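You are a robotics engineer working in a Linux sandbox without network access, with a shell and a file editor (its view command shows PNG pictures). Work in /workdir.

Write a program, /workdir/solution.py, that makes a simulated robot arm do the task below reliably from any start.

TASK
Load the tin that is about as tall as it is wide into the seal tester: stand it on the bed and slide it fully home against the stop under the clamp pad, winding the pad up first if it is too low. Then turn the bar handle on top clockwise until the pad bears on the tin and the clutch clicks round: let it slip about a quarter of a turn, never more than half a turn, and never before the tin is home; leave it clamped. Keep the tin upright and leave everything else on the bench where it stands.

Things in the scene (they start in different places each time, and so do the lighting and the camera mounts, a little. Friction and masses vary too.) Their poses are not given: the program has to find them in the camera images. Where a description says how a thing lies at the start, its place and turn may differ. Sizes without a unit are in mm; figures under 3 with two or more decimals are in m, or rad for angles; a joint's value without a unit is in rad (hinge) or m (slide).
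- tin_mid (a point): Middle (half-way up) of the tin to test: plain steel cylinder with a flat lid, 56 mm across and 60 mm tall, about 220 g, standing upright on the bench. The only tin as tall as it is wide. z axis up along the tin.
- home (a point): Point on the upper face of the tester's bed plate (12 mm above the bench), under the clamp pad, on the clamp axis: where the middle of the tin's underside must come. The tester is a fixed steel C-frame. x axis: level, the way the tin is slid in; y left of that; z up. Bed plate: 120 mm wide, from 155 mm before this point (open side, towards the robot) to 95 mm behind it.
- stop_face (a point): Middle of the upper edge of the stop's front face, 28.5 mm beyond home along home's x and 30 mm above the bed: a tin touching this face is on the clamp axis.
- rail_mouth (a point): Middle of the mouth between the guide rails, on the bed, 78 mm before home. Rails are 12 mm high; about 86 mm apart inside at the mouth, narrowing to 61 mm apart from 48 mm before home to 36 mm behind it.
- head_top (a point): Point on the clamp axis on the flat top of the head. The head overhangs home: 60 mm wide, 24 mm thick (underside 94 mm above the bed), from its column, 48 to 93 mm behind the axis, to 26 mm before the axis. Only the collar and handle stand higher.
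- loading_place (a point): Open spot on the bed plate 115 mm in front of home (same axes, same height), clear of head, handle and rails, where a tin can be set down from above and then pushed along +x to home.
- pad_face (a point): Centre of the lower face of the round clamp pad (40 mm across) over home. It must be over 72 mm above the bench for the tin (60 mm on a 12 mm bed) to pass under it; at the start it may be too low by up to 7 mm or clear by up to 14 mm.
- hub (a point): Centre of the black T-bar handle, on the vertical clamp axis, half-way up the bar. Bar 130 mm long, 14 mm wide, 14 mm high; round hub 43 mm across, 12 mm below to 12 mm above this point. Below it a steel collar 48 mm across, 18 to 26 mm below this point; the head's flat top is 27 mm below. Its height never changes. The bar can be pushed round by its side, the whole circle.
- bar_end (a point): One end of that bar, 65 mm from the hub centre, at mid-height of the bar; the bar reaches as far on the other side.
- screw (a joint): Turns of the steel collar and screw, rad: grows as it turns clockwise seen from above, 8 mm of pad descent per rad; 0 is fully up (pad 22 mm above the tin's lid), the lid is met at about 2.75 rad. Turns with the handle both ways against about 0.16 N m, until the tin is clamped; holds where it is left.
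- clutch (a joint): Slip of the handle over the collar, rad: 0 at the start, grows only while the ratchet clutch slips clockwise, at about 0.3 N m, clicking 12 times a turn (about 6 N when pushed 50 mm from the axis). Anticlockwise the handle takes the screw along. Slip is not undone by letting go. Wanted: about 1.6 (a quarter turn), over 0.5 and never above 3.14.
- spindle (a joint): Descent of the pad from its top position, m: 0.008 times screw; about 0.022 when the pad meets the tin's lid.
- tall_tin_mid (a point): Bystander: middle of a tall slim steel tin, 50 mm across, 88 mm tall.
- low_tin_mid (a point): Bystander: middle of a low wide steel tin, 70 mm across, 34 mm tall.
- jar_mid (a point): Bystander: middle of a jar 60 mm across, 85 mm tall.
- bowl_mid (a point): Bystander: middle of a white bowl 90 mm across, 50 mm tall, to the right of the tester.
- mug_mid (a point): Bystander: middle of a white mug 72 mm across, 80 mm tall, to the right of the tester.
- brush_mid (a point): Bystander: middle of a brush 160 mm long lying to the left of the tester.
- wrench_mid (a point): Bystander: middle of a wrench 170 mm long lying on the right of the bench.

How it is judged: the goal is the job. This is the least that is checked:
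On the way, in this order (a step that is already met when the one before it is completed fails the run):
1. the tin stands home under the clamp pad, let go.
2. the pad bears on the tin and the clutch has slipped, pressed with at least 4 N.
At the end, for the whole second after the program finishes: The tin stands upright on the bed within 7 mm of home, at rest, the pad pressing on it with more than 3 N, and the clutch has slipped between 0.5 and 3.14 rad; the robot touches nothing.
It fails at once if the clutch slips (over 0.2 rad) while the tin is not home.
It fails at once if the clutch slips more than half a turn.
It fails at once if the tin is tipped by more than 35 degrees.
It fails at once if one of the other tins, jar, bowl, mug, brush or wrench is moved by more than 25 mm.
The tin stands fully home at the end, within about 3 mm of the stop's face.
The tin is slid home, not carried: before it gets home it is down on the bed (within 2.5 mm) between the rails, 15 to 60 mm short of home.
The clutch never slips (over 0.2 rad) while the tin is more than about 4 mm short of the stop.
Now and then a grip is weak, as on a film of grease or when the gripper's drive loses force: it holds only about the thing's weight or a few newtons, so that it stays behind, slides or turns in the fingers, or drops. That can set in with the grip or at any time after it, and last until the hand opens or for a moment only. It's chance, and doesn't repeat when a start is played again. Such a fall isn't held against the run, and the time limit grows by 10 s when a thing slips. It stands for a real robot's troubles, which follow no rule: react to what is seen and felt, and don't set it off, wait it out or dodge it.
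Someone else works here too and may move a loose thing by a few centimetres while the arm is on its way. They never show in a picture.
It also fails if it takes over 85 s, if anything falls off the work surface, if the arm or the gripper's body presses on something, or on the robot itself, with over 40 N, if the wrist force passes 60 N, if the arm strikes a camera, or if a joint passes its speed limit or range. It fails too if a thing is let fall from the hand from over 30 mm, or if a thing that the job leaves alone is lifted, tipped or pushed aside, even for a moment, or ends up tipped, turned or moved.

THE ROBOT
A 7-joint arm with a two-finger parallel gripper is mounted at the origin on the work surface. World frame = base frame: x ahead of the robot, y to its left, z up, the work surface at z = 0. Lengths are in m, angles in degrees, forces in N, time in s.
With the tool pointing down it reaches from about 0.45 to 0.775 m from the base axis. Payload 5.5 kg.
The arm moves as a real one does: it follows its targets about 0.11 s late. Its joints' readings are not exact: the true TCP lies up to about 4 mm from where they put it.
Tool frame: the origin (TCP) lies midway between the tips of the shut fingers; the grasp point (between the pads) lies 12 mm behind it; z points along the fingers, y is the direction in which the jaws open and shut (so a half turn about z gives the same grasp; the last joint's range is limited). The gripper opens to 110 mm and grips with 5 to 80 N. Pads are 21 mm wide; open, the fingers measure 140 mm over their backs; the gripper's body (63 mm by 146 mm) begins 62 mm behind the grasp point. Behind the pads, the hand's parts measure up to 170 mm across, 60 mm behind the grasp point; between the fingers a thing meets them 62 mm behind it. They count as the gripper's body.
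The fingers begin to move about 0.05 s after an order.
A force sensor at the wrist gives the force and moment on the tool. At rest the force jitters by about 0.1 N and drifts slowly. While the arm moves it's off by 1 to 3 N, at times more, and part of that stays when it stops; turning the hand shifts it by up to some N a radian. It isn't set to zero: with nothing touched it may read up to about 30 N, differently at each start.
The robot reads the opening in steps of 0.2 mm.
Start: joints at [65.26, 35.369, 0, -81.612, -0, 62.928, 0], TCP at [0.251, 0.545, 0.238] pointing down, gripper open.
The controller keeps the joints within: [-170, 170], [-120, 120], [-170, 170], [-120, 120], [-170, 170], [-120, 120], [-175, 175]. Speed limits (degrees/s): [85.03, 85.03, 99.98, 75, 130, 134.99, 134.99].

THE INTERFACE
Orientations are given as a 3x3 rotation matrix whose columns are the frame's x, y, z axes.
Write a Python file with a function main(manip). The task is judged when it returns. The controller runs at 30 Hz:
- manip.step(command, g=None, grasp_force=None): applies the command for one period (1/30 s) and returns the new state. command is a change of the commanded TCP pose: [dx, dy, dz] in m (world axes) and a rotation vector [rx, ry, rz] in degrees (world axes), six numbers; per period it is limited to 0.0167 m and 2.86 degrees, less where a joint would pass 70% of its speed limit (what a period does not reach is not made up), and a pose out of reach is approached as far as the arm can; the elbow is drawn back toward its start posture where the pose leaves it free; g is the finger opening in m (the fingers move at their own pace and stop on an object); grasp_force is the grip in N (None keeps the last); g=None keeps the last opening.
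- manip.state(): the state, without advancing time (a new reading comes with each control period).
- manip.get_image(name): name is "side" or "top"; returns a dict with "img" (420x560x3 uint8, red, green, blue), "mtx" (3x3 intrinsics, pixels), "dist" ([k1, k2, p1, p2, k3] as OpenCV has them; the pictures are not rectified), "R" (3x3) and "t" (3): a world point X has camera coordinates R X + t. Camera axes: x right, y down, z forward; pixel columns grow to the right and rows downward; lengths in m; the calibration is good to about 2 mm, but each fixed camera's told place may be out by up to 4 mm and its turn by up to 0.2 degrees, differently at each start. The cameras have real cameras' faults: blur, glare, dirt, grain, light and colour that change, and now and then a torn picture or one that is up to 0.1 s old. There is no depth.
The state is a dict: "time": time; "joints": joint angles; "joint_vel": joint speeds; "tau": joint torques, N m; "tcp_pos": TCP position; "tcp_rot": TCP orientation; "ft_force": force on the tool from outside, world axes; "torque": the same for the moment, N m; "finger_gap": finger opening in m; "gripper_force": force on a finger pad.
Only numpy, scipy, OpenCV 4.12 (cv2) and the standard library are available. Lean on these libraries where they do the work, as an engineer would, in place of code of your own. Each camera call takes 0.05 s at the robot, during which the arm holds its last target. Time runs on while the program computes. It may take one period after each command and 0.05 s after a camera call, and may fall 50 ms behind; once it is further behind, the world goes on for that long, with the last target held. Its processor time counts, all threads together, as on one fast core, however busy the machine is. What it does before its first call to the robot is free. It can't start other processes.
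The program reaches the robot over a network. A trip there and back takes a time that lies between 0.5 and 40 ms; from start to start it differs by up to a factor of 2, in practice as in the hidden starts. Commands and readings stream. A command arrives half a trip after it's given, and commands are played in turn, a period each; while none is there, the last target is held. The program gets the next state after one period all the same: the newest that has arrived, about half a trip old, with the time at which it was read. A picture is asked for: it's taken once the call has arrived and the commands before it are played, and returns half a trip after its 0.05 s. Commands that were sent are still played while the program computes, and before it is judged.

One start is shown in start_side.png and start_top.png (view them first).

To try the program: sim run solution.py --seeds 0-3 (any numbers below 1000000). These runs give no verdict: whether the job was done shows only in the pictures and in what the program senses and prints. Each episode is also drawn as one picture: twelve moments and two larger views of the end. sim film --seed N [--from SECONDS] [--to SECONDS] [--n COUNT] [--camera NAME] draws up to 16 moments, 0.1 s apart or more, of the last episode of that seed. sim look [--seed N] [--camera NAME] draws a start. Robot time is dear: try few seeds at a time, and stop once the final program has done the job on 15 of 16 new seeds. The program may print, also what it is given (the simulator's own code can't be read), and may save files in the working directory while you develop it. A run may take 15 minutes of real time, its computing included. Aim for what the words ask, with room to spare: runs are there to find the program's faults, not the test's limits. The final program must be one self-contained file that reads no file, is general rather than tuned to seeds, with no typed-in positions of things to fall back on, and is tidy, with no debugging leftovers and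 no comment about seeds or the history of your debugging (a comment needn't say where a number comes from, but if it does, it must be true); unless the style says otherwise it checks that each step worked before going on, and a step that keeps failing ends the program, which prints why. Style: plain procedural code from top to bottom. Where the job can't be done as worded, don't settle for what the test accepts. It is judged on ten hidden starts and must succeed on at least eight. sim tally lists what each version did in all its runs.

View /workdir/start_side.png

View /workdir/start_top.png

```bash
cd /workdir; ls -la; sim --help; sim run --help; sim look --help; sim film --help; nproc; python3 -V
```

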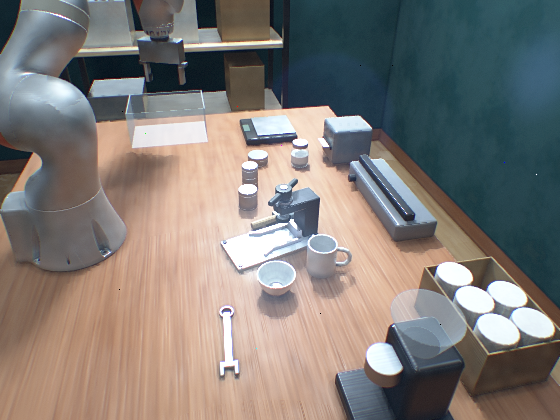

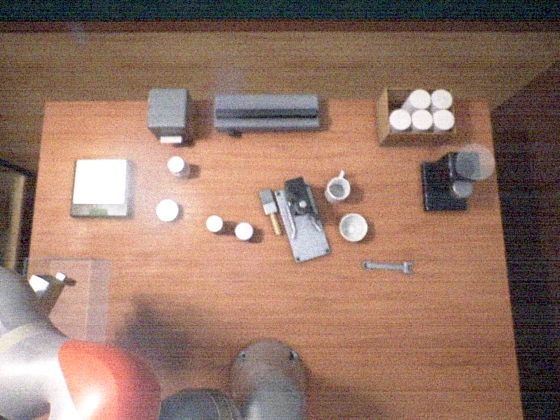

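```text
total 804
drwxr-xr-x  3 agent agent   4096 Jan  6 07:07 .
drwxr-xr-x 23 root  root    4096 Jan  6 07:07 ..
drwxr-xr-x  2 agent agent   4096 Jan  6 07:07 pics
-rw-r--r--  1 agent agent 331372 Jan  1  1970 start_side.png
-rw-r--r--  1 agent agent 476295 Jan  1  1970 start_top.png
usage: sim [-h] {run,look,film,tally} ...

positional arguments:
  {run,look,film,tally}

options:
  -h, --help            show this help message and exit
usage: sim run [-h] [--seeds SEEDS] [--film] program

positional arguments:
  program

options:
  -h, --help     show this help message and exit
  --seeds SEEDS
  --film
usage: sim look [-h] [--seed SEED] [--camera CAMERA]

options:
  -h, --help       show this help message and exit
  --seed SEED
  --camera CAMERA
usage: sim film [-h] [--seed SEED] [--from START] [--to STOP] [--n N]
                [--camera CAMERA]

options:
  -h, --help       show this help message and exit
  --seed SEED
  --from START
  --to STOP
  --n N
  --camera CAMERA
4
Python 3.13.15
```

```bash
cd /workdir; mkdir -p dev data; cat > dev/cap.py <<'E'
import numpy as np, pickle, time, os
def main(manip):
    s=manip.state()
    out={'state':s,'side':[],'top':[]}
    for i in range(6):
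        for n in ('side','top'):
            out[n].append(manip.get_image(n))
    print(s); print(manip.state()['time'])
    for n in ('side','top'):
        d=out[n][0]; print(n,d['mtx'],d['dist'],d['R'],d['t'],-np.array(d['R']).T@d['t'], list(d.keys()))
    k=len([f for f in os.listdir('data') if f.startswith('cap')])
    pickle.dump(out,open('data/cap_%s.pkl'%int(abs(out['top'][0]['t'][0])*1e7),'wb'))
E
time sim run dev/cap.py --seeds 0-1; ls data pics; sim tally
```

```text
seed 0: ran (2.35 s)
  peaks (forces smoothed over 0.04 s; joint_speed as a share of its limit): {'wrist_N': 0.05, 'joint_speed': 0.0}
  printed:
    {'time': 0.0, 'joints': array([ 6.52594490e+01,  3.53684485e+01,  8.52932458e-04, -8.16119254e+01,
           -2.52538493e-06,  6.29267027e+01,  8.44073964e-04]), 'joint_vel': array([-0.07465969, -0.0240176 , -0.07063001,  0.00059999,  0.0325681 ,
            0.07889037,  0.00637406]), 'tau': array([-1.56536795e-02, -6.03863622e+01, -5.49214596e-01,  2.47283686e+01,
           -6.51048812e-01, -1.44063058e-02,  1.49974146e-02]), 'tcp_pos': array([0.25111269, 0.54496179, 0.23751387]), 'tcp_rot': array([[-4.18511764e-01, -9.08211128e-01,  6.70939470e-04],
           [-9.08209928e-01,  4.18512301e-01,  1.47655414e-03],
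           [-1.62181932e-03,  8.60138730e-06, -9.99998685e-01]]), 'ft_force': array([  4.43693885,   8.3472483 , -13.97012314]), 'torque': array([ 0.36954138, -0.04881458,  0.08594221]), 'gripper_force': 0.0, 'finger_gap': 0.110528}
    1.0333
    side [[428.39125   0.      276.79625]
     [  0.      428.39125 189.97875]
     [  0.        0.        1.     ]] [0. 0. 0. 0. 0.] [[ 0.98120452 -0.19275369  0.00914916]
     [-0.09549824 -0.52623621 -0.8449589 ]
     [ 0.16768357  0.82820376 -0.53475299]] [-0.53336694  0.1235026   1.14943556] [ 0.34239488 -0.98978376  0.72389857] ['img', 'mtx', 'dist', 'R', 't']
    top [[380.6775    0.      277.79375]
     [  0.      380.1525  209.64   ]
     [  0.        0.        1.     ]] [-0.05533  0.06123 -0.00026  0.00124 -0.02078] [[-0.00586229 -0.99998114  0.00183083]
     [-0.98007399  0.00538205 -0.19855983]
     [ 0.19854623 -0.00295836 -0.98008706]] [-0.04423471  0.54203983  1.14817043] [ 0.30301491 -0.04375446  1.2330153 ] ['img', 'mtx', 'dist', 'R', 't']
seed 1: ran (2.34 s)
  peaks (forces smoothed over 0.04 s; joint_speed as a share of its limit): {'wrist_N': 0.05, 'joint_speed': 0.0}
  printed:
    {'time': 0.0, 'joints': array([ 6.52599868e+01,  3.53689414e+01,  1.02919623e-04, -8.16124607e+01,
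            1.49397103e-04,  6.29281252e+01, -2.18931191e-04]), 'joint_vel': array([-0.06348443,  0.00436354,  0.07517289,  0.06671224,  0.04216101,
            0.02088207,  0.02826842]), 'tau': array([-1.34688824e-02, -6.03701053e+01, -5.41399280e-01,  2.47477207e+01,
           -6.36567313e-01, -8.16249188e-03,  1.47428743e-02]), 'tcp_pos': array([0.25110842, 0.54495006, 0.23750536]), 'tcp_rot': array([[-4.18497197e-01, -9.08217850e-01,  6.57778120e-04],
           [-9.08216716e-01,  4.18497714e-01,  1.43552328e-03],
           [-1.57904651e-03,  3.35738542e-06, -9.99998753e-01]]), 'ft_force': array([ 1.19316255, -8.08640377, -3.6058584 ]), 'torque': array([ 0.00675358, -0.05583193,  0.10739919]), 'gripper_force': 0.0, 'finger_gap': 0.110528}
    1.025
    side [[428.39125   0.      276.79625]
     [  0.      428.39125 189.97875]
     [  0.        0.        1.     ]] [0. 0. 0. 0. 0.] [[ 0.97740843 -0.21016392 -0.02244724]
     [-0.13318557 -0.52995335 -0.83750287]
     [ 0.1641169   0.82157202 -0.54597167]] [-0.52212991  0.14787537  1.14845956] [ 0.34154742 -0.97490806  0.73915206] ['img', 'mtx', 'dist', 'R', 't']
    top [[380.6775    0.      277.79375]
     [  0.      380.1525  209.64   ]
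     [  0.        0.        1.     ]] [-0.05533  0.06123 -0.00026  0.00124 -0.02078] [[-0.04151554 -0.9991139  -0.0069198 ]
     [-0.97780802  0.0420517  -0.2052392 ]
     [ 0.20534833 -0.00175438 -0.97868738]] [-0.01361292  0.540008    1.17052538] [ 0.28709357 -0.03425556  1.25631503] ['img', 'mtx', 'dist', 'R', 't']
2 run
data:
cap_136129.pkl
cap_442347.pkl

pics:
version 1, dev/cap.py: 2 runs, on seeds 0-1; peak wrist force 0 N, highest fall 0 mm, largest shift of a thing to be left alone 0 mm
The program as it stands hasn't run.

real	0m8.990s
user	0m0.027s
sys	0m0.011s
```

```bash
cd /workdir; cat > dev/show.py <<'E'
import pickle,glob,cv2,numpy as np,sys
for f in sys.argv[1:]:
    d=pickle.load(open(f,'rb'))
    rows=[]
    for n,(x0,y0,w,h) in (('side',(190,120,200,190)),('top',(140,130,240,160))):
        im=[x['img'].astype(np.float32) for x in d[n]]
        r=[cv2.resize(i[y0:y0+h,x0:x0+w],(900,int(900*h/w)),interpolation=cv2.INTER_CUBIC) for i in (im[0],np.mean(im,0))]
        rows.append(np.hstack(r))
    cv2.imwrite(f[:-4]+'.png',np.clip(np.vstack(rows),0,255)[...,::-1].astype(np.uint8))
E
python3 dev/show.py data/*.pkl; python3 -c "import matplotlib; print('mpl')"; pip list 2>/dev/null
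```

View /workdir/data/cap_442347.png

View /workdir/data/cap_136129.png

```text
Traceback (most recent call last):
  File "<string>", line 1, in <module>
    import matplotlib; print('mpl')
    ^^^^^^^^^^^^^^^^^
ModuleNotFoundError: No module named 'matplotlib'
```

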